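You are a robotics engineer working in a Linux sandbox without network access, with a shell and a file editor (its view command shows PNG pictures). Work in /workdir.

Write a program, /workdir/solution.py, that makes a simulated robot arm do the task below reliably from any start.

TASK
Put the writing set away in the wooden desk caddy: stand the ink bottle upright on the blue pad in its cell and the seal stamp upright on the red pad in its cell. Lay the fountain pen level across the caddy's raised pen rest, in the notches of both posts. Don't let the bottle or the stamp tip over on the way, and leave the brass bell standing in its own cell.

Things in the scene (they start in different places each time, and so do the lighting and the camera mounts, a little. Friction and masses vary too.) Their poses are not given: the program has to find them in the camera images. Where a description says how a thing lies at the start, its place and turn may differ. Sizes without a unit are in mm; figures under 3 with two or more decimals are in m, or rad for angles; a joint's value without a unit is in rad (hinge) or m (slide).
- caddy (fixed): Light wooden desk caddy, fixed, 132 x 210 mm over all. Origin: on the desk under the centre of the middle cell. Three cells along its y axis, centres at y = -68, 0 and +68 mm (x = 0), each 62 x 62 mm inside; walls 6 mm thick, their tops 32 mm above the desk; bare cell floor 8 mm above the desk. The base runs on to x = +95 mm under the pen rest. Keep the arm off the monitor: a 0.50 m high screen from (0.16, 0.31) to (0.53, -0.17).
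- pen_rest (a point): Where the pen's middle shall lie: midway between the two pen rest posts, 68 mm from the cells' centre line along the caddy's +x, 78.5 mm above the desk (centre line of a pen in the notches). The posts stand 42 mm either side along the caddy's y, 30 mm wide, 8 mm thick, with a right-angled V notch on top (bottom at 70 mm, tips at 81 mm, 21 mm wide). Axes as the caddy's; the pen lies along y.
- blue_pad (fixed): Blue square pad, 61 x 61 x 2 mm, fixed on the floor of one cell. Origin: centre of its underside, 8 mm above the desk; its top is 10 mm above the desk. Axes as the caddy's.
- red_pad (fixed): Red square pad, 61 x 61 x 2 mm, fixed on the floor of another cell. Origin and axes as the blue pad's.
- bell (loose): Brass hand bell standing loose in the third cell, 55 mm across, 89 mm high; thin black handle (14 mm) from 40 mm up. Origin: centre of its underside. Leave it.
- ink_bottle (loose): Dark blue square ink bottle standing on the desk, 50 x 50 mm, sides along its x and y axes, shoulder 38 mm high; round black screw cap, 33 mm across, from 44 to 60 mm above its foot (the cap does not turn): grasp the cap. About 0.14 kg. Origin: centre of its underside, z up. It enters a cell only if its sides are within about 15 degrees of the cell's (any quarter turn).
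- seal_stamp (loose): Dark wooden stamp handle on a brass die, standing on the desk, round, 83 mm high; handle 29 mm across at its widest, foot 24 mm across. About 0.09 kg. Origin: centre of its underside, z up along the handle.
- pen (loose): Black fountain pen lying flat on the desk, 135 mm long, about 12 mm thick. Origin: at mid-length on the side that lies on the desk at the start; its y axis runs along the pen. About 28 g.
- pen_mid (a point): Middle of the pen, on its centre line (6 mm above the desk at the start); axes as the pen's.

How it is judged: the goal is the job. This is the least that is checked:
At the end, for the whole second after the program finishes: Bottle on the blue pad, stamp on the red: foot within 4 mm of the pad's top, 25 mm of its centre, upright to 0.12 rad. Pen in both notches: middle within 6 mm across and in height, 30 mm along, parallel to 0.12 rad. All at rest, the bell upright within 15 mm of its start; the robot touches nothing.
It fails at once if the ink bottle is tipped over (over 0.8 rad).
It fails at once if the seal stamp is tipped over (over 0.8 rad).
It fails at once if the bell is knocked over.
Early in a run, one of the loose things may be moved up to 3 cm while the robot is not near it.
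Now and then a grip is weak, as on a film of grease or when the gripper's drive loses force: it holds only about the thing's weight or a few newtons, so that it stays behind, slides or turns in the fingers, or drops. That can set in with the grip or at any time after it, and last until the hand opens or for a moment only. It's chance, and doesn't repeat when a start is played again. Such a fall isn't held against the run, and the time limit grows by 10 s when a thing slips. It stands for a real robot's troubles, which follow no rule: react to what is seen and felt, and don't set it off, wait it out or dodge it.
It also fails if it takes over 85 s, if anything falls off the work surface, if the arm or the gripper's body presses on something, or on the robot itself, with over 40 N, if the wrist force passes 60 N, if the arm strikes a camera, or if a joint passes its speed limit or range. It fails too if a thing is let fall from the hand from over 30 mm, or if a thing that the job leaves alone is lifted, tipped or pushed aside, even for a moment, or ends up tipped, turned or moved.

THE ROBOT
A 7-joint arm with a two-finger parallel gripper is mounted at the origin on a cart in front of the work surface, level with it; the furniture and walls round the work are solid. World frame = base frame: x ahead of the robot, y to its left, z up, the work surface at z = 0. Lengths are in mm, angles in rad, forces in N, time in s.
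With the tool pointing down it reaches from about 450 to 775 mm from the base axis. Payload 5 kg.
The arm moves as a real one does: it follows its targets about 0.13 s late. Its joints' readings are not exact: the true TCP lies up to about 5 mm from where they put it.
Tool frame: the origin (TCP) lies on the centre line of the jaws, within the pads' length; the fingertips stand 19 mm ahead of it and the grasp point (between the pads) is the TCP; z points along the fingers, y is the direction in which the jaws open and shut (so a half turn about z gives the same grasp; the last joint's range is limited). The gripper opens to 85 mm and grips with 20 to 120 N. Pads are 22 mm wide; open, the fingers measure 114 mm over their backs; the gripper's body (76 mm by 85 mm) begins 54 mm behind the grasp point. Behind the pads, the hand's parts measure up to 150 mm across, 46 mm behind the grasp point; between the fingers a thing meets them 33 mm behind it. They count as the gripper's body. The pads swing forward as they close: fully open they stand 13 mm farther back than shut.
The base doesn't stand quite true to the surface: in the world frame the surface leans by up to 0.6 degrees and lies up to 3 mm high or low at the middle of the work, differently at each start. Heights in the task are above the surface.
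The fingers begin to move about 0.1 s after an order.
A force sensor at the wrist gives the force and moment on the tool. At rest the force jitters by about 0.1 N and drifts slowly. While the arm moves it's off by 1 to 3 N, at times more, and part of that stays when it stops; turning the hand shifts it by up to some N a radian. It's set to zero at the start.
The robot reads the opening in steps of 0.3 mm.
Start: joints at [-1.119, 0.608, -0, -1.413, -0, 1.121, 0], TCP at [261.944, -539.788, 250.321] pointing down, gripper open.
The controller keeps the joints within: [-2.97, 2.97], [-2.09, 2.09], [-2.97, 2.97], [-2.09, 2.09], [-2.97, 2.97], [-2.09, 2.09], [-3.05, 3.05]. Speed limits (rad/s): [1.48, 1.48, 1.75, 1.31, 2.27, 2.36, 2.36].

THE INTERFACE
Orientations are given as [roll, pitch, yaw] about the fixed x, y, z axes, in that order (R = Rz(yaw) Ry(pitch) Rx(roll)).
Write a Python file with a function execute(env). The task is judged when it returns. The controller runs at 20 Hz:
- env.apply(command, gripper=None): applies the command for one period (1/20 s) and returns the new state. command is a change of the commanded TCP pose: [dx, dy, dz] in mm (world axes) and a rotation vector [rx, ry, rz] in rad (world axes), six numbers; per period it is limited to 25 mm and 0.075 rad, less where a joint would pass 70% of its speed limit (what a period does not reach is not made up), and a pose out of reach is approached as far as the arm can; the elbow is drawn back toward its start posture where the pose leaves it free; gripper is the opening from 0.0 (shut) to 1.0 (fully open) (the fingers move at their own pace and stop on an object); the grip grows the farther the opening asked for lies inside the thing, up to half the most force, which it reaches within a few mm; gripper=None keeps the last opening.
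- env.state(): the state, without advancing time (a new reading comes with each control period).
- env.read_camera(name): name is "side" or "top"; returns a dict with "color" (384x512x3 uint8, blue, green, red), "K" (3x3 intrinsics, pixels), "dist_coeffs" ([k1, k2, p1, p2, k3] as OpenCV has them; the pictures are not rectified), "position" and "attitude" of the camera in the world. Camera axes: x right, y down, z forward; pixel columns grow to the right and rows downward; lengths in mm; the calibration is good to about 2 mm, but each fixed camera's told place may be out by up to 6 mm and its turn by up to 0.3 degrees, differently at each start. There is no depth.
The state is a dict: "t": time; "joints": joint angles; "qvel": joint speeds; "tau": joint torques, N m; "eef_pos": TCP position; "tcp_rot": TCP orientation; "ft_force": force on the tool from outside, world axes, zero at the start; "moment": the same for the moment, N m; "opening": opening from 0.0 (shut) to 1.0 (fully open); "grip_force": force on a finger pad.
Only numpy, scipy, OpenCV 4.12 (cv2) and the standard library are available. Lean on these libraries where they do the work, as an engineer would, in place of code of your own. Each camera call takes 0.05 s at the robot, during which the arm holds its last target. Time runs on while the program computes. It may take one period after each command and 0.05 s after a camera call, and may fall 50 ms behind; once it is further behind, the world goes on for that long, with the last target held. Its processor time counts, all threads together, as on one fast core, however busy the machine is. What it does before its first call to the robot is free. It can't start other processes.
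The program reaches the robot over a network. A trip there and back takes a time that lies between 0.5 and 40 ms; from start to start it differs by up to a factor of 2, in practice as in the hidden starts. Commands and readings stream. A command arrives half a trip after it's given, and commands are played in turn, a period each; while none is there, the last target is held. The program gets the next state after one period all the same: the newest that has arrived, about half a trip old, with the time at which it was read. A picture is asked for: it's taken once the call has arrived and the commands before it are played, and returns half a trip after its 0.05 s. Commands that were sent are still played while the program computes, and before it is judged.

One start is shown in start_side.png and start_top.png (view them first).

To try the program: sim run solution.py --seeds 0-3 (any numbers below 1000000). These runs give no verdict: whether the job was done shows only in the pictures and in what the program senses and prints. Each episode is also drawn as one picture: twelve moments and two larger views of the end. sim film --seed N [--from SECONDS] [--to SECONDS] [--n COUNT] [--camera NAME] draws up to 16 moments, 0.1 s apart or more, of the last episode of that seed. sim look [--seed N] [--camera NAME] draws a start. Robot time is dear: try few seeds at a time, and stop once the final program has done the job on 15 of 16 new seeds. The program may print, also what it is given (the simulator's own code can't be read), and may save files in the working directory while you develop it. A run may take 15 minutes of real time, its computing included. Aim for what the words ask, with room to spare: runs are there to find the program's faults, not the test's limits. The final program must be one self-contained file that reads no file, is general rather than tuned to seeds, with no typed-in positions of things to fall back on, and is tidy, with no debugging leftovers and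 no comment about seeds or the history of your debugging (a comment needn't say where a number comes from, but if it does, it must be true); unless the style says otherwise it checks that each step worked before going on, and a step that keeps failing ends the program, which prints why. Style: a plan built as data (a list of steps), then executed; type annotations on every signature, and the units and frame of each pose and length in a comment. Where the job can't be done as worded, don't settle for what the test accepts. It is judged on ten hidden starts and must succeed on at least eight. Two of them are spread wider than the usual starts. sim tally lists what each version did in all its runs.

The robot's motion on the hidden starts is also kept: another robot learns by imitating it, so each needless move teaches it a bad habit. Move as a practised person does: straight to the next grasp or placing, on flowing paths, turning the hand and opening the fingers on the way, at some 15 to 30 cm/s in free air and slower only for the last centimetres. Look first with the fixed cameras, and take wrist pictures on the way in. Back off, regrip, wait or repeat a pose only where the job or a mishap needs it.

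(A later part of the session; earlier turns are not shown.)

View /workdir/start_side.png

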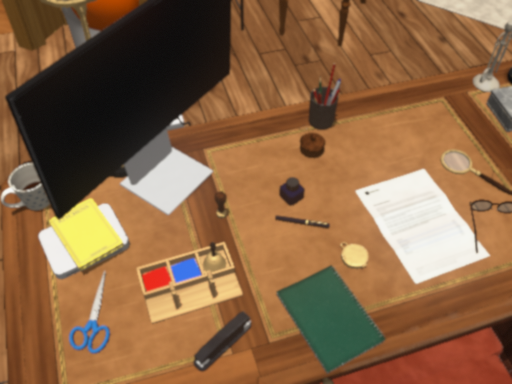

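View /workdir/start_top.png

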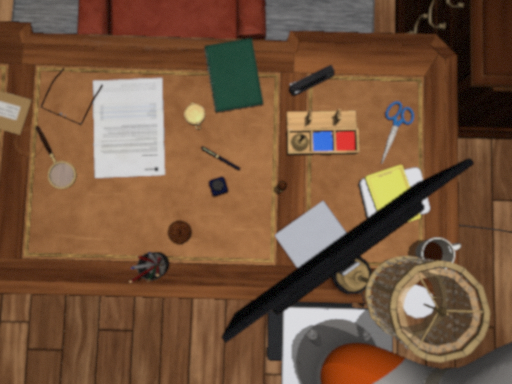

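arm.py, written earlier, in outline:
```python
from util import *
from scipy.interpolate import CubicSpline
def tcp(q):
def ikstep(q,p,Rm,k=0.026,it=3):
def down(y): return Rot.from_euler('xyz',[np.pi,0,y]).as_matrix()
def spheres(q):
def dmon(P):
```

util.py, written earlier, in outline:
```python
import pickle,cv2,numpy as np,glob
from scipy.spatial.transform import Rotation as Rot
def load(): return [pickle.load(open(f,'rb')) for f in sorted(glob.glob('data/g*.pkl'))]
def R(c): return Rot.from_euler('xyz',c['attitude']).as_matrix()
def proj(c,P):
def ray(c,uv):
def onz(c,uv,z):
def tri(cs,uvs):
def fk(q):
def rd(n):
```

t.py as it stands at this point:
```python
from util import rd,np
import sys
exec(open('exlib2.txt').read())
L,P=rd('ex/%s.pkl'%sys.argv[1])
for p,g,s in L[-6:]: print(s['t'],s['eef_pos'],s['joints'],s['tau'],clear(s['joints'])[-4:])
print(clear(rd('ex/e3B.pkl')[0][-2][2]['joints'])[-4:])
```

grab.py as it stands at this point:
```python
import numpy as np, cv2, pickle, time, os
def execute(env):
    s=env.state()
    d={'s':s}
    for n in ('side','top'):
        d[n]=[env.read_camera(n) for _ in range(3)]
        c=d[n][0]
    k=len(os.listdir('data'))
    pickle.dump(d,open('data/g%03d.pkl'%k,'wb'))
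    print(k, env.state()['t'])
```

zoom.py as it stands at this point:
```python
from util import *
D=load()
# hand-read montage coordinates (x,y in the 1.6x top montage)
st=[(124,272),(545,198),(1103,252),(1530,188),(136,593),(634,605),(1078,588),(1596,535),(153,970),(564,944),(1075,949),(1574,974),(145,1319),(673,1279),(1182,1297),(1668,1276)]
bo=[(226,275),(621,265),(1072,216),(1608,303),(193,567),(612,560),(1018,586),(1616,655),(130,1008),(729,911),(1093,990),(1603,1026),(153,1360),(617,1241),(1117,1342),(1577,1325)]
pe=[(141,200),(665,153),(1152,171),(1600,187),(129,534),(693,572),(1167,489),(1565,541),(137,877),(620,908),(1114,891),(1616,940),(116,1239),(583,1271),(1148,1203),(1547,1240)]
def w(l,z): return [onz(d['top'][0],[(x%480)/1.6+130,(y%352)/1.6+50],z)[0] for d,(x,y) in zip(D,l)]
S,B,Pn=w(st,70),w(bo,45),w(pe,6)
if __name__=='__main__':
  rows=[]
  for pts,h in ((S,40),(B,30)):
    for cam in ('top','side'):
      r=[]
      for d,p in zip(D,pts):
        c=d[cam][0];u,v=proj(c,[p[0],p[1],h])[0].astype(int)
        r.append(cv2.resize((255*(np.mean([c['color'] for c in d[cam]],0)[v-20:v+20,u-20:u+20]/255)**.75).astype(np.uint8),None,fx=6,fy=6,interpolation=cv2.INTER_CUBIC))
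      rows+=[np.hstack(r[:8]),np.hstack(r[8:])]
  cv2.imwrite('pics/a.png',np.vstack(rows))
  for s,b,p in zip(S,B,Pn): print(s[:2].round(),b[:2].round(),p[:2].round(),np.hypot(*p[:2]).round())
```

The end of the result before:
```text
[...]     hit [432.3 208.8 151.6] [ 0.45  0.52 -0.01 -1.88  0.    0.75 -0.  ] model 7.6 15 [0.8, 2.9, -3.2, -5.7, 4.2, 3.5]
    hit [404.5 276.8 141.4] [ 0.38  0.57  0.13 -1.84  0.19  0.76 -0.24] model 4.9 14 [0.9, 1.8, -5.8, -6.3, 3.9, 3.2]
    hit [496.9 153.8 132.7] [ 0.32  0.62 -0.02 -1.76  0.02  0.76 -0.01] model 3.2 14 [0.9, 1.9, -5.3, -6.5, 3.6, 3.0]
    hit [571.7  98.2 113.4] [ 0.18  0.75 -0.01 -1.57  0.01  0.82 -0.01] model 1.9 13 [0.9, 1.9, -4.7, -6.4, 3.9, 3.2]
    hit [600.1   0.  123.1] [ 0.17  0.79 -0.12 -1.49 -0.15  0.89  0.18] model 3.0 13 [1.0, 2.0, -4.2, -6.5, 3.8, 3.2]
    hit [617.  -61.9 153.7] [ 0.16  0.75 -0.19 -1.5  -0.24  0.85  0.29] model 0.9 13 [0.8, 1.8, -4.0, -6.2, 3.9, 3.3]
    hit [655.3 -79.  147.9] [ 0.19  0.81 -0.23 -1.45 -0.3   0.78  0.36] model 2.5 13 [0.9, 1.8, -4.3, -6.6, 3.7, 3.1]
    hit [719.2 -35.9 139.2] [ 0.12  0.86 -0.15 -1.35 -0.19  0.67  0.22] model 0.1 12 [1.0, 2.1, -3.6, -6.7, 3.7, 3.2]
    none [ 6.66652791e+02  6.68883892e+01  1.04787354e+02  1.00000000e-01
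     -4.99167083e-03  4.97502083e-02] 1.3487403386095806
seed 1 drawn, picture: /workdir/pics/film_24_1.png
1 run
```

```bash
cd /workdir; sed -i 's/(4,0,45,60)/(4,0,48,62)/' exlib2.txt; cat > gen5.py <<'E'
exec(open('exlib2.txt').read())
from arm import ikstep
rng=np.random.default_rng(0)
def simgo(q,p0,p1):
    n=max(6,int(np.linalg.norm((p1-p0)*[1,1,1,200,350,350])/260*26));m=99
    for i in range(n+8):
        u=min(1,(i+1)/n);p=p0+(p1-p0)*(3*u*u-2*u**3);q0=q;q=ikstep(q,p[:3],ori(p).as_matrix(),it=1);m=min(m,clear(q).min())
        if np.abs(q-q0).max()>.06 or q[0]<.2 or q[5]<.2: m=-9
    return q,m
plans=[]
for k in range(10):
    q=np.array([.36,.65,.22,-1.37,-.14,1.15,.2]);p=np.array(pol(610,.5,250,.4));l=[]
    while len(l)<6:
        ln=rng.uniform(-.5,.5,2)
        if np.hypot(*ln)>.55: continue
        w=np.array(pol(rng.uniform(540,620),rng.uniform(.25,.75),0)[:2]); t=np.r_[w-275*ln,rng.uniform(150,190),p[3]+rng.uniform(-.8,.8),ln]
        if t[1]>470 or t[0]<400: continue
        q1,m=simgo(q,p,t)
        if m>16: q,p=q1,t;l.append(t.round(2).tolist())
    plans.append(l)
open('e5.py','w').write(open('exlib2.txt').read()+'PL=%r\n'%plans+'''
def execute(env):
    k=len([f for f in os.listdir('ex') if f.startswith('d')])
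    a=A(env,'d%02d'%k); a.snap()
    entry(a); a.wait(6,.4); a.snap()
    for i,p in enumerate(PL[k]):
        a.go([p],v=260,g=[.4,.15,0,.6,.3,1][i]); a.wait(7); a.snap()
''')
E
python3 gen5.py; sim run e5.py --seeds 16-25 | grep -v drawn
```

```text
seed 16: ran (17.08 s)
  peaks (forces smoothed over 0.04 s; joint_speed as a share of its limit): {'wrist_N': 1.69, 'joint_speed': 0.45}
seed 17: ran (18.76 s)
  peaks (forces smoothed over 0.04 s; joint_speed as a share of its limit): {'wrist_N': 1.49, 'joint_speed': 0.45}
seed 18: ran (16.52 s)
  peaks (forces smoothed over 0.04 s; joint_speed as a share of its limit): {'wrist_N': 2.02, 'joint_speed': 0.45}
seed 19: ran (16.47 s)
  peaks (forces smoothed over 0.04 s; joint_speed as a share of its limit): {'wrist_N': 2.02, 'joint_speed': 0.45}
seed 20: ran (19.22 s)
  peaks (forces smoothed over 0.04 s; joint_speed as a share of its limit): {'wrist_N': 1.49, 'joint_speed': 0.45}
seed 21: ran (18.82 s)
  peaks (forces smoothed over 0.04 s; joint_speed as a share of its limit): {'wrist_N': 1.54, 'joint_speed': 0.49}
seed 22: ran (16.79 s)
  peaks (forces smoothed over 0.04 s; joint_speed as a share of its limit): {'wrist_N': 1.61, 'joint_speed': 0.49}
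seed 23: ran (17.74 s)
  peaks (forces smoothed over 0.04 s; joint_speed as a share of its limit): {'wrist_N': 1.93, 'joint_speed': 0.45}
seed 24: ran (16.17 s)
  peaks (forces smoothed over 0.04 s; joint_speed as a share of its limit): {'wrist_N': 1.48, 'joint_speed': 0.45}
seed 25: ran (18.02 s)
  peaks (forces smoothed over 0.04 s; joint_speed as a share of its limit): {'wrist_N': 1.7, 'joint_speed': 0.45}
10 run
```

```bash
cd /workdir; cat > t.py <<'E'
from arm import *
import glob
exec(open('exlib2.txt').read())
rows=[[],[],[],[]]
for k,f in enumerate(sorted(glob.glob('ex/d*.pkl'))):
    L,P=rd(f); q=Q0.copy(); err=[]
    for i,(p,g,s) in enumerate(L[:-3]):
        q=ikstep(q,p[:3],ori(p).as_matrix(),it=2)
        if i>10 and np.abs(L[i-4][0]-p).max()==0: err.append(q-L[i+1][2]['joints'])
    print(f,np.abs(err).max(0).round(3).tolist(), min(s['joints'][5] for _,_,s in L).round(2), np.abs(P[3]['s']['eef_pos']-[l for l in L if l[2]['t']==P[3]['s']['t']][0][0][:3]).max())
    for j,cam in enumerate(('top','side')):
      if k<8:
        for m in (0,1):
          p=P[2+3*m];c=p[cam];T=fk(p['s']['joints']); u,v=proj(c,T[5][:3,3]+T[5][:3,2]*(0 if j==0 else 90))[0].astype(int)
          im=cv2.copyMakeBorder(c['color'],120,120,120,120,0)[v+120-110*j-70*(1-j):v+120+130*j+90*(1-j),u+40:u+200]
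          rows[2*j+m].append(cv2.resize(im,None,fx=1.5,fy=1.5,interpolation=cv2.INTER_CUBIC))
cv2.imwrite('pics/a.png',np.vstack([np.hstack(r) for r in rows]))
L,P=rd('ex/d00.pkl')
print([(round(s['t'],2),g,round(float(s['opening']),2)) for p,g,s in L[-45:]])
E
python3 t.py
```

View /workdir/pics/a.png

```text
ex/d00.pkl [0.01, 0.002, 0.015, 0.001, 0.012, 0.001, 0.008] 0.54 0.03595252207901467
ex/d01.pkl [0.046, 0.002, 0.067, 0.0, 0.061, 0.011, 0.043] 0.76 0.026615998747956837
ex/d02.pkl [0.01, 0.001, 0.016, 0.0, 0.015, 0.003, 0.012] 0.34 0.035220684752800935
ex/d03.pkl [0.009, 0.001, 0.014, 0.0, 0.008, 0.001, 0.007] 0.49 0.021697396987349293
ex/d04.pkl [0.01, 0.001, 0.014, 0.0, 0.013, 0.004, 0.009] 0.68 0.06156179723228661
ex/d05.pkl [0.007, 0.001, 0.01, 0.0, 0.009, 0.001, 0.007] 0.59 0.038979408828254236
ex/d06.pkl [0.009, 0.001, 0.012, 0.0, 0.009, 0.001, 0.007] 0.51 0.0500327498768911
ex/d07.pkl [0.005, 0.001, 0.008, 0.0, 0.005, 0.001, 0.004] 0.82 0.0288451935688272
ex/d08.pkl [0.009, 0.003, 0.013, 0.0, 0.011, 0.002, 0.008] 0.65 0.034782310826813045
[(12.74, 0.3, 0.31), (12.79, 0.3, 0.3), (12.84, 0.3, 0.3), (12.89, 0.3, 0.3), (12.94, 0.3, 0.3), (12.99, 0.3, 0.3), (13.04, 0.3, 0.3), (13.09, 0.3, 0.3), (13.14, 0.3, 0.3), (13.19, 0.3, 0.3), (13.24, 0.3, 0.3), (13.29, 0.3, 0.3), (13.34, 0.3, 0.3), (13.39, 0.3, 0.3), (13.44, 0.3, 0.3), (13.49, 0.3, 0.3), (13.54, 0.3, 0.3), (13.59, 0.3, 0.3), (13.64, 0.3, 0.3), (13.69, 0.3, 0.3), (13.74, 0.3, 0.3), (13.79, None, 0.3), (13.84, None, 0.3), (13.89, None, 0.3), (13.94, None, 0.3), (13.99, None, 0.3), (14.04, None, 0.3), (14.09, None, 0.3), (14.26, 1, 0.3), (14.31, 1, 0.3), (14.36, 1, 0.35), (14.41, 1, 0.44), (14.46, 1, 0.53), (14.51, 1, 0.62), (14.56, 1, 0.7), (14.61, 1, 0.79), (14.66, 1, 0.87), (14.71, 1, 0.94), (14.76, None, 1.0), (14.81, None, 1.0), (14.86, None, 1.0), (14.91, None, 1.0), (14.96, None, 1.0), (15.01, None, 1.0), (15.06, None, 1.0)]
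```

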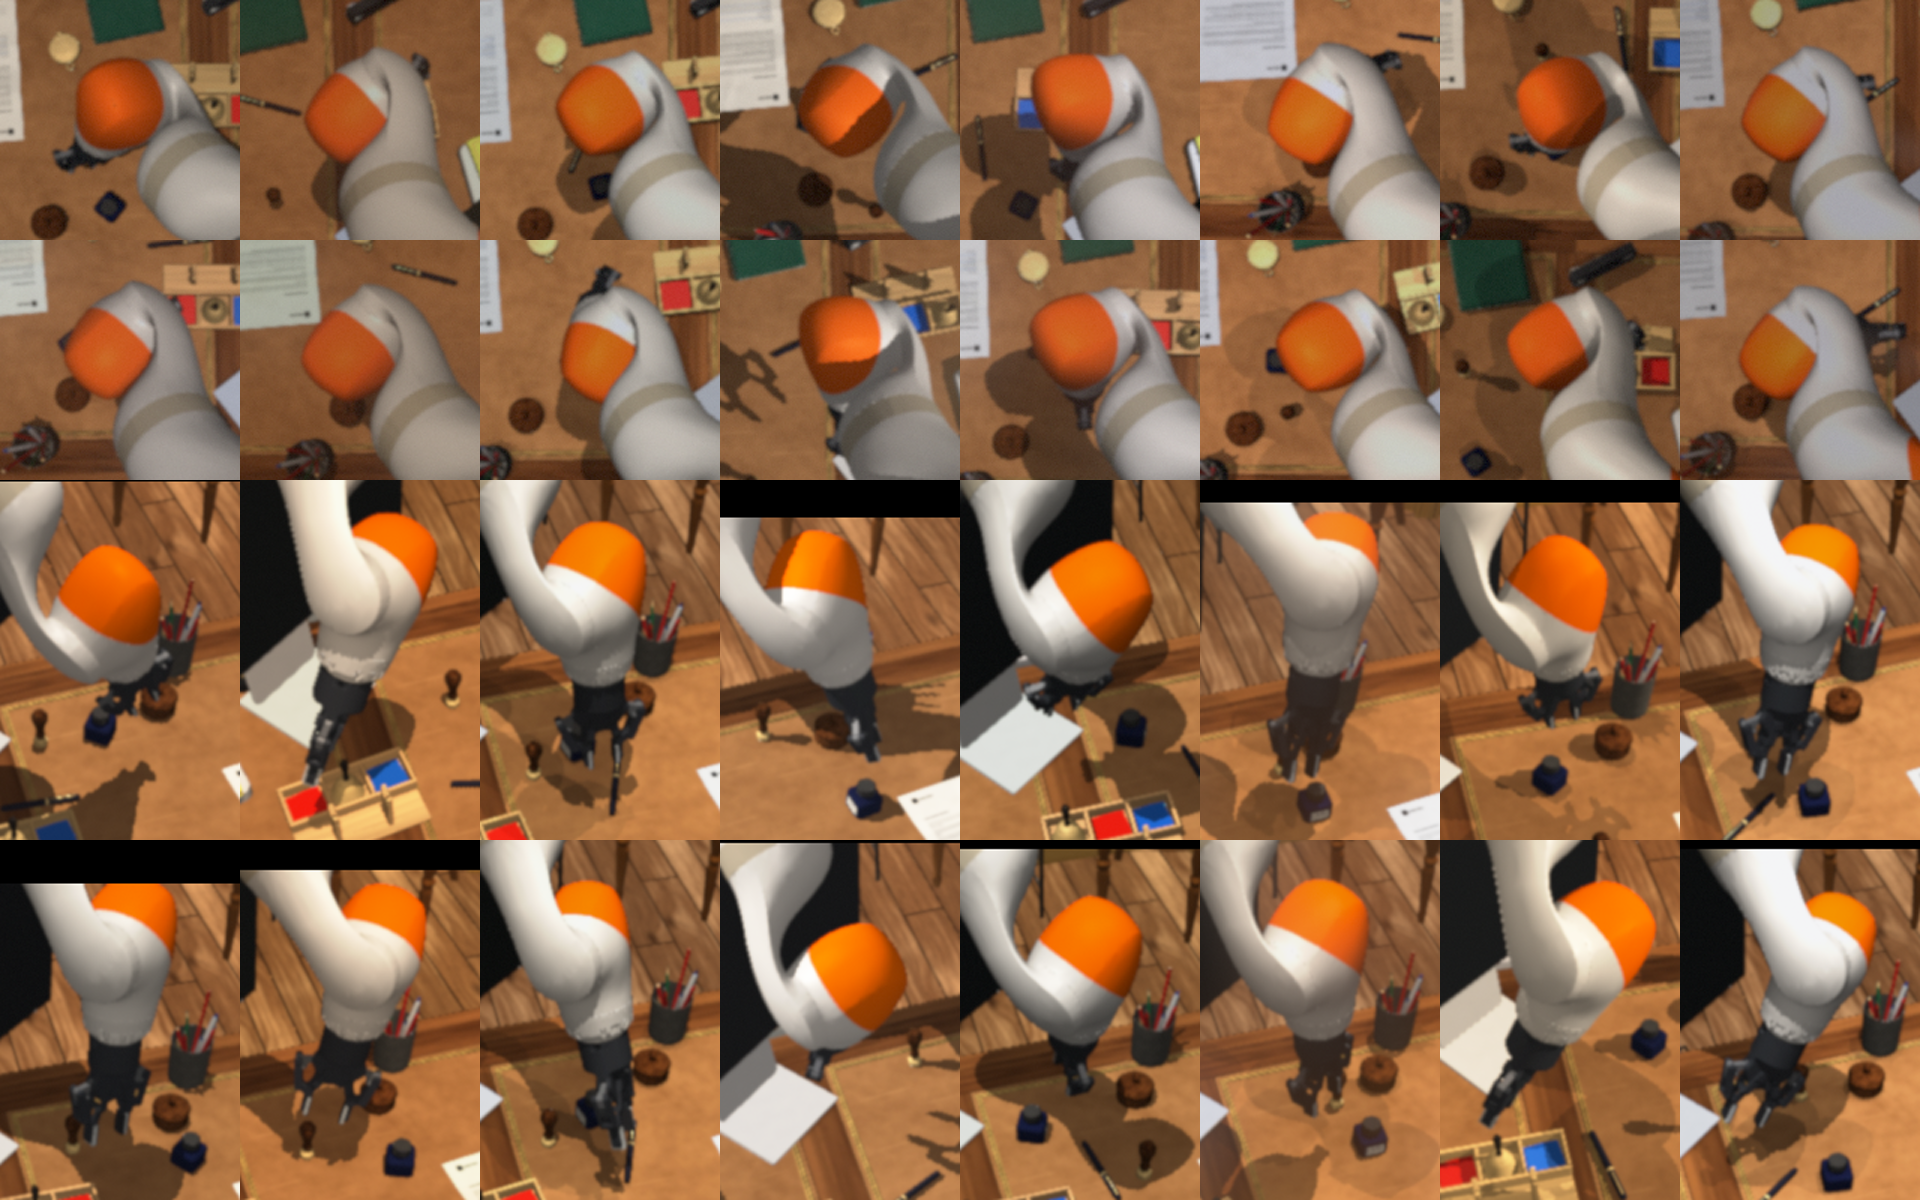

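```bash
cd /workdir; rm ex/d01.pkl; mkdir -p src; cat > src/a_head.py <<'E'
"""Put the ink bottle, the seal stamp and the fountain pen away in the desk caddy.

Units: mm, rad, s, N.  Poses are in the world (= robot base) frame unless a comment says otherwise.

The arm has to reach over the monitor, and with the hand upright it would lie on the monitor's top
edge at most places on the desk.  So each transfer is planned with a leaning hand, against a model
of the arm and of its controller.  The things are found by fitting their outlines in both cameras,
and the cameras are tied to the arm by watching the orange dome on its wrist.
"""
from __future__ import annotations

from dataclasses import dataclass, field, replace
from typing import Any, Callable, Iterator

import cv2
import numpy as np
from scipy.ndimage import gaussian_filter1d
from scipy.spatial.transform import Rotation

Array = np.ndarray
cv2.setNumThreads(1)
UP = np.array([0.0, 0.0, 1.0])


class StepFailed(Exception):
    """A step did not work; the message says why."""


def turn(axis: str, angle: Array | float) -> Array:
    """Rotation matrices (..., 3, 3) by `angle` [rad] about the x, y or z axis."""
    i = "xyz".index(axis)
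    j, k = (i + 1) % 3, (i + 2) % 3
    rot = np.zeros(np.shape(angle) + (3, 3))
    rot[..., i, i] = 1.0
    rot[..., j, j] = rot[..., k, k] = np.cos(angle)
    rot[..., k, j] = np.sin(angle)
    rot[..., j, k] = -rot[..., k, j]
    return rot


def wrap(angle: Array | float, period: float = 2 * np.pi) -> Array:
    """`angle` [rad] brought within half a `period` of zero."""
    return (angle + period / 2) % period - period / 2


def norm(vectors: Array) -> Array:
    """Lengths along the last axis."""
    return np.sqrt(np.einsum("...i,...i->...", vectors, vectors))


E
cat > src/b_arm.py <<'E'
# ------------------------------------------------------------------------------------------------
# The arm and its surroundings
# ------------------------------------------------------------------------------------------------
PERIOD = 0.05  # s
LINKS = (157.5, 202.5, 204.5, 215.5, 184.5, 215.5, 81.0)  # mm from joint to joint
FLANGE_TO_TCP = 199.4  # mm


def link_frames(joints: Array) -> tuple[Array, Array]:
    """Origins (..., 7, 3) [mm] and rotations (..., 7, 3, 3) of the links for joints (..., 7)."""
    swings = turn("y", joints * [0, 1, 0, -1, 0, 1, 0])
    rots = turn("z", joints * [1, 0, 1, 0, 1, 0, 1]) @ swings
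    for i in range(1, 7):
        rots[..., i, :, :] = rots[..., i - 1, :, :] @ rots[..., i, :, :]
    steps = np.zeros(joints.shape + (3,))
    steps[..., 0, 2] = LINKS[0]
    steps[..., 1:, :] = rots[..., :-1, :, 2] * np.array(LINKS[1:])[:, None]
    return np.cumsum(steps, axis=-2), rots


def joint_axes(rots: Array) -> Array:
    """Unit axes (..., 7, 3) of the joints, from the links' rotations."""
    axes = rots[..., 2].copy()
    axes[..., 1::2, :] = rots[..., 1::2, :, 1] * np.array([1, -1, 1])[:, None]
    return axes


E
cat > src/c_see.py <<'E'
# ------------------------------------------------------------------------------------------------
# Seeing
# ------------------------------------------------------------------------------------------------
@dataclass
class View:
    """One undistorted picture, with the camera's told pose."""
    camera: str
    image: Array  # float, blue-green-red
    intrinsics: Array  # 3x3, pixels
    centre: Array  # mm, world
    rot: Array  # camera axes in the world

    @classmethod
    def of(cls, camera: str, shot: dict[str, Any]) -> View:
        """The view for what `env.read_camera` returned."""
        image = cv2.undistort(shot["color"], shot["K"], shot["dist_coeffs"]).astype(np.float32)
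        rot = Rotation.from_euler("xyz", shot["attitude"]).as_matrix()
        return cls(camera, image, np.asarray(shot["K"]), np.asarray(shot["position"]), rot)

    def project(self, points: Array) -> Array:
        """Pixels (..., 2) of world points (..., 3) [mm]."""
        rays = (points - self.centre) @ (self.rot @ self.intrinsics.T)
        return rays[..., :2] / rays[..., 2:]

    def colours(self, pixels: Array) -> Array:
        """Colours (n, m, 3) at pixels (n, m, 2)."""
        return cv2.remap(self.image, pixels.astype(np.float32), None, cv2.INTER_LINEAR,
                         borderMode=cv2.BORDER_REPLICATE)

    def shows(self, points: Array, balls: Array) -> Array:
        """Which world points (n, 3) are in the picture and not behind `balls` (m, 4: centre, radius)."""
        pixels = self.project(points)
        inside = ((pixels > 4) & (pixels < np.array(self.image.shape[1::-1]) - 5)).all(axis=1)
        rays = self.centre - points
        offsets = balls[None, :, :3] - points[:, None]
        along = np.einsum("nmi,ni->nm", offsets, rays / norm(rays)[:, None])
        return inside & ~((along > 0) & (norm(offsets) ** 2 - along ** 2 < balls[:, 3] ** 2)).any(axis=1)


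@dataclass
class Part:
    """A convex piece of a thing."""
    corners: Array  # (n, 3) mm, in the thing's frame
    tint: tuple[float, float, float] | None  # blue-green-red weights that make it stand out; None: it only hides
    longest_edge: float = np.inf  # pixels; longer stretches of its outline are not trusted


@dataclass
class Sighting:
    """Where one camera sees a thing, if the thing is at the height assumed."""
    camera: str
    centre: Array  # the camera's told place, mm, world
    point: Array  # the thing's origin, mm, world
    yaw: float  # rad about z, from the rotation assumed
    weight: Array  # 3x3 inverse covariance of x, y [mm] and yaw [rad]
    support: float  # share of the visible outline that has an edge in the picture
    visible: float  # share of the outline that is not hidden


def rings(levels: list[tuple[float, float]], count: int = 20) -> Array:
    """Points (n, 3) [mm] on circles round the z axis, given as (height, radius)."""
    angles = np.linspace(0, 2 * np.pi, count, endpoint=False)
    return np.array([[r * np.cos(a), r * np.sin(a), z] for z, r in levels for a in angles])


def block(half: float, rounding: float, heights: tuple[float, ...]) -> Array:
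    """Corners (n, 3) [mm] of an upright square prism with cut edges."""
    flat = [(a * sx, b * sy) for a, b in ((half, half - rounding), (half - rounding, half))
            for sx in (-1, 1) for sy in (-1, 1)]
    return np.array([[x, y, z] for x, y in flat for z in heights])


def outline(view: View, parts: list[Part], point: Array, rot: Array) -> tuple[Array, Array, Array]:
    """Samples of the outline of a thing at pose (`point` [mm], `rot`): world points (n, 3) [mm],
    outward normals in the picture (n, 2) and tints (n, 3)."""
    world = [point + part.corners @ rot.T for part in parts]
    pixels = [view.project(corners).astype(np.float32) for corners in world]
    orders = [cv2.convexHull(flat, returnPoints=False)[:, 0] for flat in pixels]
    samples = []
    for i, part in enumerate(parts):
        if part.tint is None:
            continue
        loop = np.append(orders[i], orders[i][0])
        edges = np.diff(pixels[i][loop], axis=0)
        lengths = np.maximum(norm(edges), 1e-6)
        ends = np.cumsum(lengths)
        along = np.arange(0.1, ends[-1], max(1.3, ends[-1] / 90))
        edge = np.searchsorted(ends, along)
        back = ((ends[edge] - along) / lengths[edge])[:, None]
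        points = world[i][loop[edge]] * back + world[i][loop[edge + 1]] * (1 - back)
        normals = edges[edge, ::-1] * [1, -1] / lengths[edge, None]
        keep = lengths[edge] < part.longest_edge
        beside = view.project(points) + 0.7 * normals
        for j in set(range(len(parts))) - {i}:
            hull = pixels[j][orders[j]]
            keep &= [cv2.pointPolygonTest(hull, (u, v), False) < 0 for u, v in beside.tolist()]
        samples.append((points[keep], normals[keep], np.tile(part.tint, (keep.sum(), 1))))
    return tuple(np.concatenate(column) for column in zip(*samples))


def edge_offsets(view: View, pixels: Array, normals: Array, tints: Array, reach: float) -> tuple[Array, Array]:
    """How far [pixels] along each normal, within `reach`, the tint falls most steeply, and how steeply."""
    steps = np.arange(-reach - 1.0, reach + 1.01, 0.5)
    profile = np.einsum("nmc,nc->nm", view.colours(pixels[:, None] + steps[:, None] * normals[:, None]), tints)
    fall = -2 * gaussian_filter1d(profile, 1.0, axis=1, order=1, mode="nearest")
    peaks = (fall[:, 1:-1] >= fall[:, :-2]) & (fall[:, 1:-1] > fall[:, 2:])
    best = 1 + np.argmax(fall[:, 1:-1] * peaks * np.exp(-0.5 * (steps[1:-1] / reach) ** 2), axis=1)
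    rows = np.arange(len(best))
    before, here, after = (fall[rows, best + k] for k in (-1, 0, 1))
    shift = np.clip((after - before) / np.maximum(2 * (2 * here - before - after), 1e-6), -0.5, 0.5)
    return steps[best] + 0.5 * shift, np.maximum(here * peaks[rows, best - 1], 0.0)


def best_shift(view: View, parts: list[Part], point: Array, rot: Array, balls: Array,
               radius: float) -> tuple[float, Array]:
    """Coarse search within `radius` [mm] of `point`: the best edge score and the origin [mm] that has it."""
    points, normals, tints = outline(view, parts, point, rot)
    keep = np.flatnonzero(view.shows(points, balls))[::2]
    if len(keep) < 4:
        return 0.0, point
    span = np.arange(-radius, radius + 0.1, 3.0)
    shifts = np.array([[x, y, 0.0] for x in span for y in span if np.hypot(x, y) <= radius + 1])
    pixels = view.project(points[keep])[:, None] + view.project(point + shifts) - view.project(point)
    step = 1.2 * normals[keep, None]
    fall = np.einsum("nmc,nc->nm", view.colours(pixels - step) - view.colours(pixels + step), tints[keep])
    scores = np.tanh(fall / 40).mean(axis=0)
    return float(scores.max()), point + shifts[scores.argmax()]


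def fit_outline(view: View, parts: list[Part], point: Array, rot: Array, balls: Array,
                may_turn: bool, reaches: tuple[float, ...] = (3.0, 2.0, 1.5, 1.5)) -> Sighting | None:
    """Slide (and turn about z) a thing from pose (`point` [mm], `rot`) until its outline lies on the
    picture's edges.  `balls` hide what is behind them.  None if too little of it shows."""
    point, yaw, swell = point.astype(float), 0.0, 0.0
    damping = np.diag([0.01, 0.01, 5.0 if may_turn else 1e9, 5.0])
    for reach in reaches:
        points, normals, tints = outline(view, parts, point, turn("z", yaw) @ rot)
        shown = view.shows(points, balls)
        if shown.sum() < 10:
            return None
        points, normals, tints = points[shown], normals[shown], tints[shown]
        pixels = view.project(points)
        offsets, falls = edge_offsets(view, pixels + swell * normals, normals, tints, reach)
        motions = ([1.0, 0, 0], [0, 1.0, 0], np.cross(UP, points - point) * 0.01)
        slopes = np.stack([((view.project(points + m) - pixels) * normals).sum(axis=1) for m in motions]
                          + [np.ones(len(points))], axis=1) * [1, 1, 100, 1]
        trust, step = np.clip((falls - 3) / 10, 0, 1), np.zeros(4)
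        for scale in (reach, reach / 2, reach / 4, reach / 4):
            weights = trust / (1 + ((offsets - slopes @ step) / scale) ** 2) ** 2
            normal = slopes.T @ (weights[:, None] * slopes) + damping
            step = np.linalg.solve(normal, slopes.T @ (weights * offsets) - damping[3] * swell)
        point[:2] += step[:2]
        yaw, swell = yaw + step[2], swell + step[3]
    support = float(np.mean(trust * (np.abs(offsets - slopes @ step) < 0.7)))
    spread = np.linalg.inv(normal)[:3, :3] * 0.5 ** 2 + np.diag([0.5, 0.5, 0.005]) ** 2
    return Sighting(view.camera, view.centre, point, yaw, np.linalg.inv(spread), support, float(shown.mean()))


E
cat > src/d_things.py <<'E'
# ------------------------------------------------------------------------------------------------
# The things
# ------------------------------------------------------------------------------------------------
NO_BALLS = np.zeros((0, 4))
RED, BLUE = (0.0, -1.5, 1.0), (1.0, 0.0, -0.8)  # tints
INK, BLACK, WALNUT = (1.3, 0.0, -1.0), (0.8, 0.0, -1.0), (0.0, -2.0, 0.8)
CELL_PITCH, CELL_HALF, WALL_TOP, PAD_TOP = 68.0, 31.0, 32.0, 10.0  # mm
PEN_REST = np.array([68.0, 0.0, 78.5])  # mm, caddy frame: the pen's centre line in the notches
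PEN_RADIUS = 6.0  # mm


@dataclass
class Kind:
    """What a loose thing looks like.  Lengths in mm, in the thing's frame (origin under its middle)."""
    name: str
    parts: list[Part]
    balls: Array  # (n, 4) centre and radius: the room it takes
    symmetry: float  # rad about z after which it looks the same; 0 for a round thing
    seen_at: float  # height of what the top camera sees of it


BOTTLE = Kind("ink bottle",
              [Part(np.vstack([block(25, 3, (0, 35)), block(22, 3, (38,))]), INK),
               Part(rings([(44, 16.5), (59, 16.5)]), INK)],
              np.array([[0, 0, 50, 18.0]] + [[x, y, 25, 15] for x in (-13, 13) for y in (-13, 13)]),
              np.pi / 2, 36.0)
STAMP = Kind("seal stamp",
             [Part(rings([(48, 9), (56, 12), (63, 14), (69, 14.5), (75, 13), (80, 9), (83, 3)]), WALNUT),
              Part(rings([(22, 7), (48, 8)]), WALNUT),
              Part(rings([(0, 12), (8, 12), (22, 8)]), None)],
             np.array([[0, 0, 68, 15.0], [0, 0, 48, 11], [0, 0, 30, 9], [0, 0, 10, 13]]), 0.0, 68.0)
PEN = Kind("pen",
           [Part(rings([(-67.5, 3), (-62, 5.5), (0, 6), (62, 5.5), (67.5, 3)], 12)[:, [0, 2, 1]]
                 + PEN_RADIUS * UP, BLACK)],
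           np.array([[0, y, PEN_RADIUS, 7.0] for y in np.linspace(-62, 62, 11)]), np.pi, PEN_RADIUS)


class DeskMap:
    """A picture redrawn as a map of the reachable desk, on the plane at `height` [mm]."""
    CORNER, CELL, SIZE = np.array([250.0, -220.0]), 3.0, (200, 290)  # mm world x, y; mm; rows (x), columns (y)

    def __init__(self, view: View, height: float) -> None:
        self.height = height
        grid = np.stack(np.indices(self.SIZE), axis=-1) * self.CELL + self.CORNER
        self.points = np.dstack([grid, np.full(self.SIZE, height)])  # mm, world
        self.image = view.colours(view.project(self.points))

    def tinted(self, tint: tuple[float, float, float]) -> Array:
        """The map as one channel, weighted by `tint`."""
        return self.image @ np.float32(tint)

    def peaks(self, scores: Array, count: int) -> list[tuple[int, int]]:
        """The cells of the highest local maxima of `scores`."""
        rows, cols = np.nonzero(scores == cv2.dilate(scores, np.ones((13, 13), np.uint8)))
        return [(rows[i], cols[i]) for i in np.argsort(-scores[rows, cols])[:count]]


def pad_parts(view: View, point: Array, yaw: float, cells: dict[str, float]) -> list[Part]:
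    """What the cell walls leave of the pads for this camera; caddy at `point` [mm], `yaw` [rad];
    `cells` holds each pad's y [mm] in the caddy frame."""
    parts = []
    for name, tint in (("red", RED), ("blue", BLUE)):
        middle = np.array([0.0, cells[name], PAD_TOP])
        ray = (view.centre - point) @ turn("z", yaw) - middle
        hidden = -ray[:2] / ray[2] * (WALL_TOP - PAD_TOP)
        low, high = np.maximum(hidden - CELL_HALF, -30.5), np.minimum(hidden + CELL_HALF, 30.5)
        parts.append(Part(middle + [[x, y, 0] for x in (low[0], high[0]) for y in (low[1], high[1])], tint))
    return parts


def caddy_balls(bell_y: float) -> Array:
    """The room taken by the bell and the posts: (n, 4) centre and radius [mm], caddy frame."""
    bell = [[0, bell_y, z, 8.0] for z in (56, 67, 78, 90)] + [[0, bell_y, 24, 27]]
    posts = [[PEN_REST[0] + x, y, z, 6.0] for x in (-11, 11) for y in (-42, 42) for z in (60, 76)]
    return np.array(bell + posts)


def placed(balls: Array, point: Array, rot: Array) -> Array:
    """`balls` (n, 4) of a thing at pose (`point` [mm], `rot`), in the world."""
    return np.column_stack([point + balls[:, :3] @ rot.T, balls[:, 3]])


def find_caddy(views: list[View]) -> tuple[list[Sighting], dict[str, float]]:
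    """Sightings of the caddy's origin, and the y [mm, caddy frame] of the red, blue and bell cells.
    The first view is the top camera's."""
    desk = DeskMap(views[0], PAD_TOP + 5)
    spots = []
    for tint in (RED, BLUE):
        solid = cv2.blur(np.clip(desk.tinted(tint), 0, 80), (19, 19))
        spots.append([(solid[cell], desk.points[cell]) for cell in desk.peaks(solid, 3) if solid[cell] > 30])
    pairs = [(a + b, red, blue) for a, red in spots[0] for b, blue in spots[1]
             if min(abs(norm(red - blue) - n * CELL_PITCH) for n in (1, 2)) < 14]
    if not pairs:
        raise StepFailed("the caddy's red and blue pads are not to be seen")
    _, red, blue = max(pairs, key=lambda pair: pair[0])
    apart = CELL_PITCH * round(norm(red - blue) / CELL_PITCH)
    wood = np.array([[x, y, 8] for x in (45, 88) for y in range(-95, 96, 10)]
                    + [[x, y, WALL_TOP] for x in range(-30, 31, 6) for y in (-102, 102)], float)
    layouts = []
    for side in (-1, 1):
        along = side * (blue - red)
        yaw = np.arctan2(-along[0], along[1])
        for red_y in (-CELL_PITCH, 0.0, CELL_PITCH):
            blue_y = red_y + side * apart
            if abs(blue_y) <= CELL_PITCH:
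                point = ((red + blue) / 2 - turn("z", yaw)[:, 1] * (red_y + blue_y) / 2) * [1, 1, 0]
                green = views[0].colours(views[0].project(point + wood @ turn("z", yaw).T)[None])[..., 1]
                layouts.append((green.mean(), point, yaw, {"red": red_y, "blue": blue_y, "bell": -red_y - blue_y}))
    _, point, yaw, cells = max(layouts, key=lambda layout: layout[0])
    sightings = []
    for view in views:
        parts, rot = pad_parts(view, point, yaw, cells), turn("z", yaw)
        _, start = best_shift(view, parts, point, rot, NO_BALLS, 18.0)
        seen = fit_outline(view, parts, start, rot, placed(caddy_balls(cells["bell"]), start, rot), True)
        if seen and seen.support > 0.4:
            sightings.append(replace(seen, yaw=yaw + seen.yaw))
            point, yaw = seen.point, yaw + seen.yaw
    if not sightings:
        raise StepFailed("the caddy's pads do not fit the pictures")
    return sightings, cells


def look_near(view: View, kind: Kind, point: Array, yaws: list[float], balls: Array,
              radius: float) -> Sighting | None:
    """Sight a thing within `radius` [mm] of `point` [mm], turned about as one of `yaws` [rad]."""
    tries = [(*best_shift(view, kind.parts, point, turn("z", yaw), balls, radius), yaw) for yaw in yaws]
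    _, start, yaw = max(tries, key=lambda entry: entry[0])
    seen = fit_outline(view, kind.parts, start, turn("z", yaw), balls, kind.symmetry > 0)
    return seen and replace(seen, yaw=yaw + seen.yaw)


def candidates(view: View, kind: Kind, count: int) -> list[tuple[Array, float]]:
    """Places [mm] and yaws [rad] on the desk where the top view has a blob shaped like the thing."""
    desk = DeskMap(view, kind.seen_at)
    channel = desk.tinted(kind.parts[0].tint)
    yaws = np.arange(0, max(kind.symmetry, 0.1), np.pi / 16)
    scores = []
    for yaw in yaws:
        mask = np.zeros((57, 57), np.uint8)
        flat = (kind.parts[0].corners @ turn("z", yaw).T)[:, 1::-1] / desk.CELL + 28
        cv2.fillConvexPoly(mask, cv2.convexHull(np.round(flat).astype(np.int32)), 1)
        rim = cv2.dilate(mask, cv2.getStructuringElement(cv2.MORPH_ELLIPSE, (9, 9))) - mask
        inner, outer = np.float32(mask / mask.sum()), np.float32(rim / rim.sum())
        around = cv2.filter2D(channel, -1, outer)
        unrest = np.sqrt(np.maximum(cv2.filter2D(channel ** 2, -1, outer) - around ** 2, 0))
        scores.append((cv2.filter2D(channel, -1, inner) - around) / (unrest + 15))
    scores = np.array(scores)
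    return [(desk.points[cell] * [1, 1, 0], yaws[scores[:, cell[0], cell[1]].argmax()])
            for cell in desk.peaks(scores.max(axis=0), count)]


E
cat > build.sh <<'E'
cat src/*.py > solution.py
E
sh build.sh; cat > ptest.py <<'E'
import util as U, time, glob, numpy as np, cv2
from solution import *
def starts():
    D=[dict(top=d['top'][0],side=d['side'][0]) for d in U.load()]
    for f in sorted(glob.glob('ex/d*.pkl')): D.append(U.rd(f)[1][0])
    return D
def crop(v,parts,s,w=24,z=5):
    c=v.project(s.point+[0,0,25]); o=np.round(c-w).astype(int)
    im=cv2.resize(cv2.getRectSubPix(v.image,(2*w+1,2*w+1),tuple(map(float,o+w))).clip(0,255).astype(np.uint8),None,fx=z,fy=z,interpolation=cv2.INTER_CUBIC)
    for p in v.project(outline(v,parts,s.point,turn('z',s.yaw))[0]):
        x,y=((p-o+.5)*z).astype(int)
        if 0<=x<im.shape[1] and 0<=y<im.shape[0]: im[y:y+2,x:x+2]=(0,255,0)
    return im
if __name__=='__main__':
  for k,d in enumerate(starts()):
    t=time.process_time()
    V=[View.of(c,d[c]) for c in ('top','side')]
    S,cells=find_caddy(V)
    print(k,'caddy',S[0].point[:2].round(),S[1].point[:2]-S[0].point[:2],'yaw %.3f %.3f sup %.2f %.2f'%(S[0].yaw,S[1].yaw-S[0].yaw,S[0].support,S[1].support),list(cells.values()))
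    for kind in (BOTTLE,STAMP,PEN):
        r=[]
        for p,y in candidates(V[0],kind,4):
            a=look_near(V[0],kind,p,[y],NO_BALLS,3)
            b=a and look_near(V[1],kind,a.point,[a.yaw],NO_BALLS,21)
            if b: r.append((a,b))
        a,b=max(r,key=lambda x:x[0].support+x[1].support)
        print('    ',kind.name[:4],a.point[:2].round(),b.point[:2]-a.point[:2],'%.2f %.3f'%(a.yaw,b.yaw-a.yaw),' '.join('%.2f/%.2f'%(a.support,b.support) for a,b in r))
    print('   t',time.process_time()-t)
E
OMP_NUM_THREADS=1 python3 ptest.py
```

```text
0 caddy [639.  22.] [-5.58  4.35] yaw -0.042 -0.001 sup 0.91 0.84 [-68.0, 0.0, 68.0]
     ink  [417. 212.] [-8.86  3.7 ] 0.70 0.030 0.81/0.86 0.91/0.46 0.50/0.52 0.35/0.38
     seal [422. 395.] [-10.27   4.09] 0.00 0.000 0.53/0.17 0.99/0.88 0.36/0.37 0.34/0.39
     pen [559. 370.] [-9.57  1.94] 2.61 0.000 0.89/0.82 0.19/0.15 0.52/0.53 0.46/0.49
   t 0.36691697999999995
1 caddy [514. 139.] [ 5.51 -9.29] yaw 0.379 0.003 sup 0.95 0.92 [68.0, -68.0, 0.0]
     ink  [405. 351.] [ 3.78 -8.06] 1.26 -0.001 0.81/0.77 0.72/0.55 0.26/0.15 0.23/0.19
     seal [528. 481.] [ 7.46 -7.78] -0.00 -0.000 0.74/0.29 0.55/0.39 0.82/1.00 0.47/0.14
     pen [612. 268.] [ 7.   -8.45] 0.72 0.005 0.96/0.79 0.49/0.48 0.48/0.49 0.48/0.49
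   t 0.35803988
2 caddy [601.  65.] [5.92 4.19] yaw -0.007 0.018 sup 0.82 0.87 [68.0, 0.0, -68.0]
     ink  [516. 414.] [2.42 0.05] 1.37 -0.064 0.91/0.64 0.79/0.81 0.46/0.51 0.40/0.38
     seal [445. 352.] [4.85 0.71] 0.00 -0.000 0.90/1.00 0.64/0.37 0.45/0.13 0.57/0.35
     pen [599. 261.] [7.26 1.58] 2.25 -0.013 0.85/0.76 0.20/0.17 0.53/0.49 0.68/0.72
   t 0.34122397000000015
3 caddy [651.   8.] [2.03 6.25] yaw 0.219 -0.013 sup 0.94 0.86 [0.0, 68.0, -68.0]
     ink  [345. 307.] [8.14 4.71] 1.28 -0.026 0.85/0.90 0.91/0.58 0.55/0.56 0.37/0.36
     seal [555. 446.] [6.61 4.2 ] -0.00 0.000 0.92/1.00 0.53/0.18 0.58/0.31 0.55/0.42
     pen [563. 321.] [6.42 4.55] 2.96 -0.002 0.83/0.84 0.19/0.17 0.51/0.53 0.51/0.48
   t 0.35425913
4 caddy [605.  82.] [ 4.69 -4.7 ] yaw -0.022 0.018 sup 0.93 0.90 [68.0, -68.0, 0.0]
     ink  [533. 250.] [ 1.72 -4.04] 1.32 -0.025 0.85/0.89 0.91/0.41 0.48/0.66 0.48/0.34
     seal [486. 353.] [ 2.24 -4.08] 0.00 -0.000 0.95/1.00 0.53/0.20 0.27/0.32 0.46/0.32
     pen [601. 367.] [ 3.14 -4.14] 2.18 0.008 1.00/0.98 0.50/0.56 0.21/0.17 0.51/0.49
   t 0.3285454700000001
5 caddy [635.  36.] [ 3.14 -0.95] yaw 0.084 -0.006 sup 0.95 0.89 [-68.0, 0.0, 68.0]
     ink  [535. 369.] [-3.06 -0.07] 0.37 0.013 0.81/0.85 0.96/0.43 0.49/0.60 0.57/0.29
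     seal [446. 326.] [-1.63 -2.95] -0.00 -0.000 1.00/1.00 0.72/0.34 0.48/0.40 0.45/0.17
     pen [509. 219.] [-0.51 -0.8 ] 1.10 0.011 0.97/0.85 0.54/0.62 0.21/0.15 0.49/0.49
   t 0.3340707599999999
6 caddy [636.  23.] [2.41 9.97] yaw 0.116 0.010 sup 0.96 0.86 [68.0, 0.0, -68.0]
     ink  [466. 503.] [3.88 8.15] 0.45 0.164 0.91/0.43 0.84/0.79 0.51/0.55 0.33/0.29
     seal [464. 384.] [4.01 8.37] -0.00 0.000 0.92/1.00 0.47/0.15 0.72/0.21 0.47/0.27
     pen [659. 228.] [3.15 8.32] 0.85 -0.008 1.00/0.93 0.21/0.16 0.51/0.57 0.26/0.18
   t 0.34168049999999983
7 caddy [633. 106.] [-6.62  0.51] yaw 0.065 -0.013 sup 0.95 0.87 [0.0, 68.0, -68.0]
     ink  [344. 268.] [-5.43  0.4 ] 1.13 0.058 0.85/0.88 0.77/0.64 0.45/0.59 0.39/0.35
     seal [561. 300.] [-4.52  0.69] -0.00 -0.000 1.00/0.96 0.57/0.33 0.41/0.18 0.56/0.46
     pen [558. 362.] [-7.06 -1.8 ] 2.35 0.001 0.99/0.70 0.18/0.15 0.47/0.53 0.47/0.47
   t 0.3397204500000002
8 caddy [556.  95.] [-1.42 -3.82] yaw 0.306 0.005 sup 0.91 0.95 [68.0, 0.0, -68.0]
     ink  [360. 369.] [-0.98 -3.95] 0.44 -0.028 0.81/0.82 0.79/0.47 0.47/0.53 0.57/0.35
     seal [426. 323.] [-1.62 -2.59] 0.00 -0.000 0.91/0.69 0.61/0.27 0.47/0.15 0.56/0.39
     pen [608. 352.] [-0.93 -5.66] 2.12 -0.008 1.00/0.95 0.21/0.16 0.50/0.57 0.51/0.49
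   t 0.34921754000000016
9 caddy [655.  13.] [-5.6   1.28] yaw 0.301 0.014 sup 0.98 0.85 [0.0, -68.0, 68.0]
     ink  [537. 172.] [-6.88 -0.49] 0.87 0.004 0.78/0.46 0.75/0.89 0.45/0.51 0.44/0.15
     seal [467. 471.] [-8.27 -2.08] -0.00 -0.000 0.66/0.15 0.83/0.99 0.26/0.15 0.63/0.27
     pen [543. 378.] [-8.8  -2.58] 2.28 -0.005 1.00/0.86 0.54/0.57 0.22/0.16 0.48/0.48
   t 0.35865752900000025
10 caddy [601. 102.] [-1.85  4.13] yaw 0.018 0.010 sup 0.96 0.91 [68.0, 0.0, -68.0]
     ink  [382. 355.] [-7.98  4.36] 0.50 0.019 0.82/0.82 0.92/0.42 0.43/0.51 0.33/0.17
     seal [456. 382.] [-7.93  2.77] -0.00 -0.000 0.95/0.98 0.51/0.24 0.47/0.14 0.27/0.11
     pen [566. 312.] [-2.65  5.26] 2.47 0.005 0.97/0.82 0.22/0.15 0.52/0.56 0.49/0.49
   t 0.3562138400000001
11 caddy [586. 125.] [13.16 -2.19] yaw -0.030 -0.001 sup 0.96 0.90 [-68.0, 68.0, 0.0]
     ink  [334. 314.] [12.25 -2.8 ] 0.98 0.023 0.75/0.45 0.85/0.91 0.49/0.57 0.45/0.39
     seal [423. 364.] [12.64 -2.85] -0.00 -0.000 0.86/1.00 0.45/0.24 0.37/0.18 0.40/0.04
     pen [492. 292.] [14.45 -1.23] 1.54 -0.027 0.69/0.73 0.19/0.20 0.52/0.50 0.52/0.38
   t 0.34956356999999993
12 caddy [542. 219.] [-5.52 -5.13] yaw 0.026 0.011 sup 0.93 0.92 [68.0, -68.0, 0.0]
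     ink  [348. 324.] [-5.49 -6.12] 0.60 0.119 0.86/0.78 0.96/0.44 0.46/0.54 0.38/0.36
     seal [422. 339.] [-4.35 -6.61] 0.00 0.000 0.96/1.00 0.58/0.17 0.48/0.38 0.40/0.58
     pen [577. 403.] [-4.59 -5.19] 1.09 0.011 0.99/0.93 0.68/0.58 0.20/0.15 0.49/0.47
   t 0.35572343999999934
13 caddy [638. 140.] [-12.07  -1.01] yaw 0.069 0.011 sup 0.94 0.95 [0.0, -68.0, 68.0]
     ink  [562. 372.] [-13.46   0.21] 0.77 0.043 0.90/0.77 0.94/0.35 0.45/0.57 0.28/0.36
     seal [488. 267.] [-14.25  -1.03] 0.00 -0.000 0.96/1.00 0.42/0.16 0.46/0.31 0.39/0.36
     pen [508. 436.] [-13.71  -0.62] 2.53 -0.003 0.93/0.89 0.19/0.16 0.49/0.53 0.49/0.46
   t 0.36511983000000026
14 caddy [582.  70.] [  5.02 -12.02] yaw 0.345 0.002 sup 0.93 0.84 [68.0, 0.0, -68.0]
     ink  [401. 333.] [  5.71 -13.5 ] 0.99 0.141 0.88/0.74 1.00/0.51 0.38/0.56 0.39/0.37
     seal [475. 213.] [  5.19 -13.23] 0.00 0.000 0.84/0.97 0.57/0.18 0.56/0.00 0.30/0.22
     pen [662. 271.] [  5.99 -12.94] 0.27 0.002 0.94/0.72 0.55/0.48 0.20/0.15 0.51/0.48
   t 0.35293858
15 caddy [582.  95.] [1.81 0.18] yaw -0.020 -0.017 sup 0.95 0.81 [-68.0, 0.0, 68.0]
     ink  [415. 371.] [-0.54  0.73] 0.86 0.016 0.85/0.75 0.94/0.51 0.41/0.35 0.45/0.57
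     seal [636.  65.] [24.96 -5.15] -0.00 0.000 0.63/0.38 0.58/0.43 0.55/0.20 0.45/0.00
     pen [575. 428.] [ 0.45 -0.61] 0.52 -0.001 1.00/0.86 0.54/0.58 0.22/0.16 0.67/0.49
   t 0.36019247999999937
16 caddy [527. 193.] [ 2.38 -9.97] yaw -0.023 0.011 sup 0.95 0.94 [68.0, -68.0, 0.0]
     ink  [463. 476.] [  1.47 -10.24] 0.66 0.091 0.85/0.83 0.98/0.43 0.47/0.59 0.25/0.16
     seal [418. 289.] [  2.66 -11.55] 0.00 -0.000 0.84/1.00 0.31/0.13 0.48/0.17 0.35/0.16
     pen [670. 259.] [ 2.21 -7.91] 0.09 0.002 0.97/0.81 0.55/0.57 0.50/0.40 0.49/0.50
   t 0.35579197999999934
17 caddy [605.  98.] [4.8  1.43] yaw 0.103 0.009 sup 0.99 0.92 [68.0, -68.0, 0.0]
     ink  [431. 303.] [ 5.58 -0.55] 0.25 -0.100 0.82/0.81 0.92/0.43 0.32/0.53 0.42/0.34
     seal [469. 243.] [6.4  0.15] 0.00 0.000 0.96/1.00 0.42/0.15 0.33/0.51 0.43/0.40
     pen [522. 373.] [ 5.72 -0.11] 1.18 0.005 0.99/0.91 0.21/0.18 0.53/0.53 0.50/0.50
   t 0.3507075300000002
18 caddy [635.  18.] [4.71 1.87] yaw 0.200 -0.007 sup 0.89 0.93 [68.0, 0.0, -68.0]
     ink  [526. 456.] [ 6.88 -2.21] 0.13 -0.003 0.87/0.40 0.83/0.80 0.56/0.53 0.38/0.20
     seal [334. 353.] [ 9.57 -1.31] -0.00 -0.000 0.52/0.00 0.60/0.66 0.32/0.21 0.45/0.18
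     pen [596. 239.] [9.56 7.11] 0.39 0.021 0.79/0.67 0.56/0.49 0.25/0.27 0.37/0.27
   t 0.3585299099999997
19 caddy [585. 194.] [-12.72  -6.33] yaw -0.001 -0.018 sup 0.94 0.85 [0.0, 68.0, -68.0]
     ink  [401. 278.] [-14.58  -7.08] 1.15 0.013 0.84/0.90 0.94/0.48 0.52/0.57 0.32/0.31
     seal [539. 433.] [-11.    -8.06] -0.00 -0.000 0.82/0.32 0.76/0.47 0.69/1.00 0.57/0.12
     pen [494. 367.] [-12.88  -7.53] 1.71 -0.004 0.97/0.81 0.57/0.53 0.18/0.15 0.45/0.49
   t 0.3649712489999999
20 caddy [613.  48.] [-3.33  2.52] yaw 0.254 -0.013 sup 0.92 0.94 [-68.0, 0.0, 68.0]
     ink  [507. 390.] [-5.07  0.96] 1.56 -0.033 0.85/0.71 0.74/0.66 0.52/0.56 0.47/0.35
     seal [394. 377.] [-6.28  3.56] 0.00 -0.000 0.95/1.00 0.44/0.15 0.56/0.35 0.54/0.46
     pen [608. 252.] [-3.11  2.17] 3.03 -0.006 1.00/0.94 0.20/0.15 0.50/0.59 0.50/0.48
   t 0.35920282000000014
21 caddy [611.  44.] [-7.44  0.55] yaw -0.004 0.005 sup 0.95 0.87 [-68.0, 68.0, 0.0]
     ink  [420. 334.] [-10.    -0.23] 0.60 0.040 0.87/0.33 0.82/0.90 0.61/0.57 0.30/0.19
     seal [602. 362.] [-7.33  2.27] -0.00 -0.000 0.56/1.00 0.56/0.21 0.27/0.29 0.58/0.29
     pen [655. 217.] [-8.14  0.34] 1.76 -0.020 0.79/0.76 0.81/0.58 0.24/0.23 0.67/0.52
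   t 0.36072061000000044
22 caddy [644.  22.] [  7.66 -15.68] yaw 0.171 0.023 sup 0.97 0.89 [0.0, -68.0, 68.0]
     ink  [520. 357.] [  7.33 -16.77] 1.44 -0.071 0.93/0.41 0.75/0.84 0.54/0.33 0.39/0.37
     seal [345. 354.] [  9.61 -15.94] -0.00 -0.000 0.96/0.92 0.40/0.47 0.47/0.31 0.42/0.15
     pen [542. 240.] [  9.27 -16.94] 0.59 -0.000 1.00/0.95 0.69/0.56 0.78/0.78 0.65/0.55
   t 0.3475054100000001
23 caddy [560. 143.] [ 2.94 10.34] yaw 0.118 -0.007 sup 0.97 0.91 [68.0, 0.0, -68.0]
     ink  [336. 321.] [ 1.46 12.07] 1.37 -0.023 0.96/0.38 0.78/0.91 0.51/0.50 0.29/0.18
     seal [441. 228.] [3.3  9.62] 0.00 0.000 0.92/0.87 0.50/0.39 0.67/0.43 0.47/0.17
     pen [521. 342.] [ 3.52 10.24] 0.36 0.006 0.77/0.78 0.23/0.18 0.53/0.49 0.37/0.24
   t 0.33262707999999996
```

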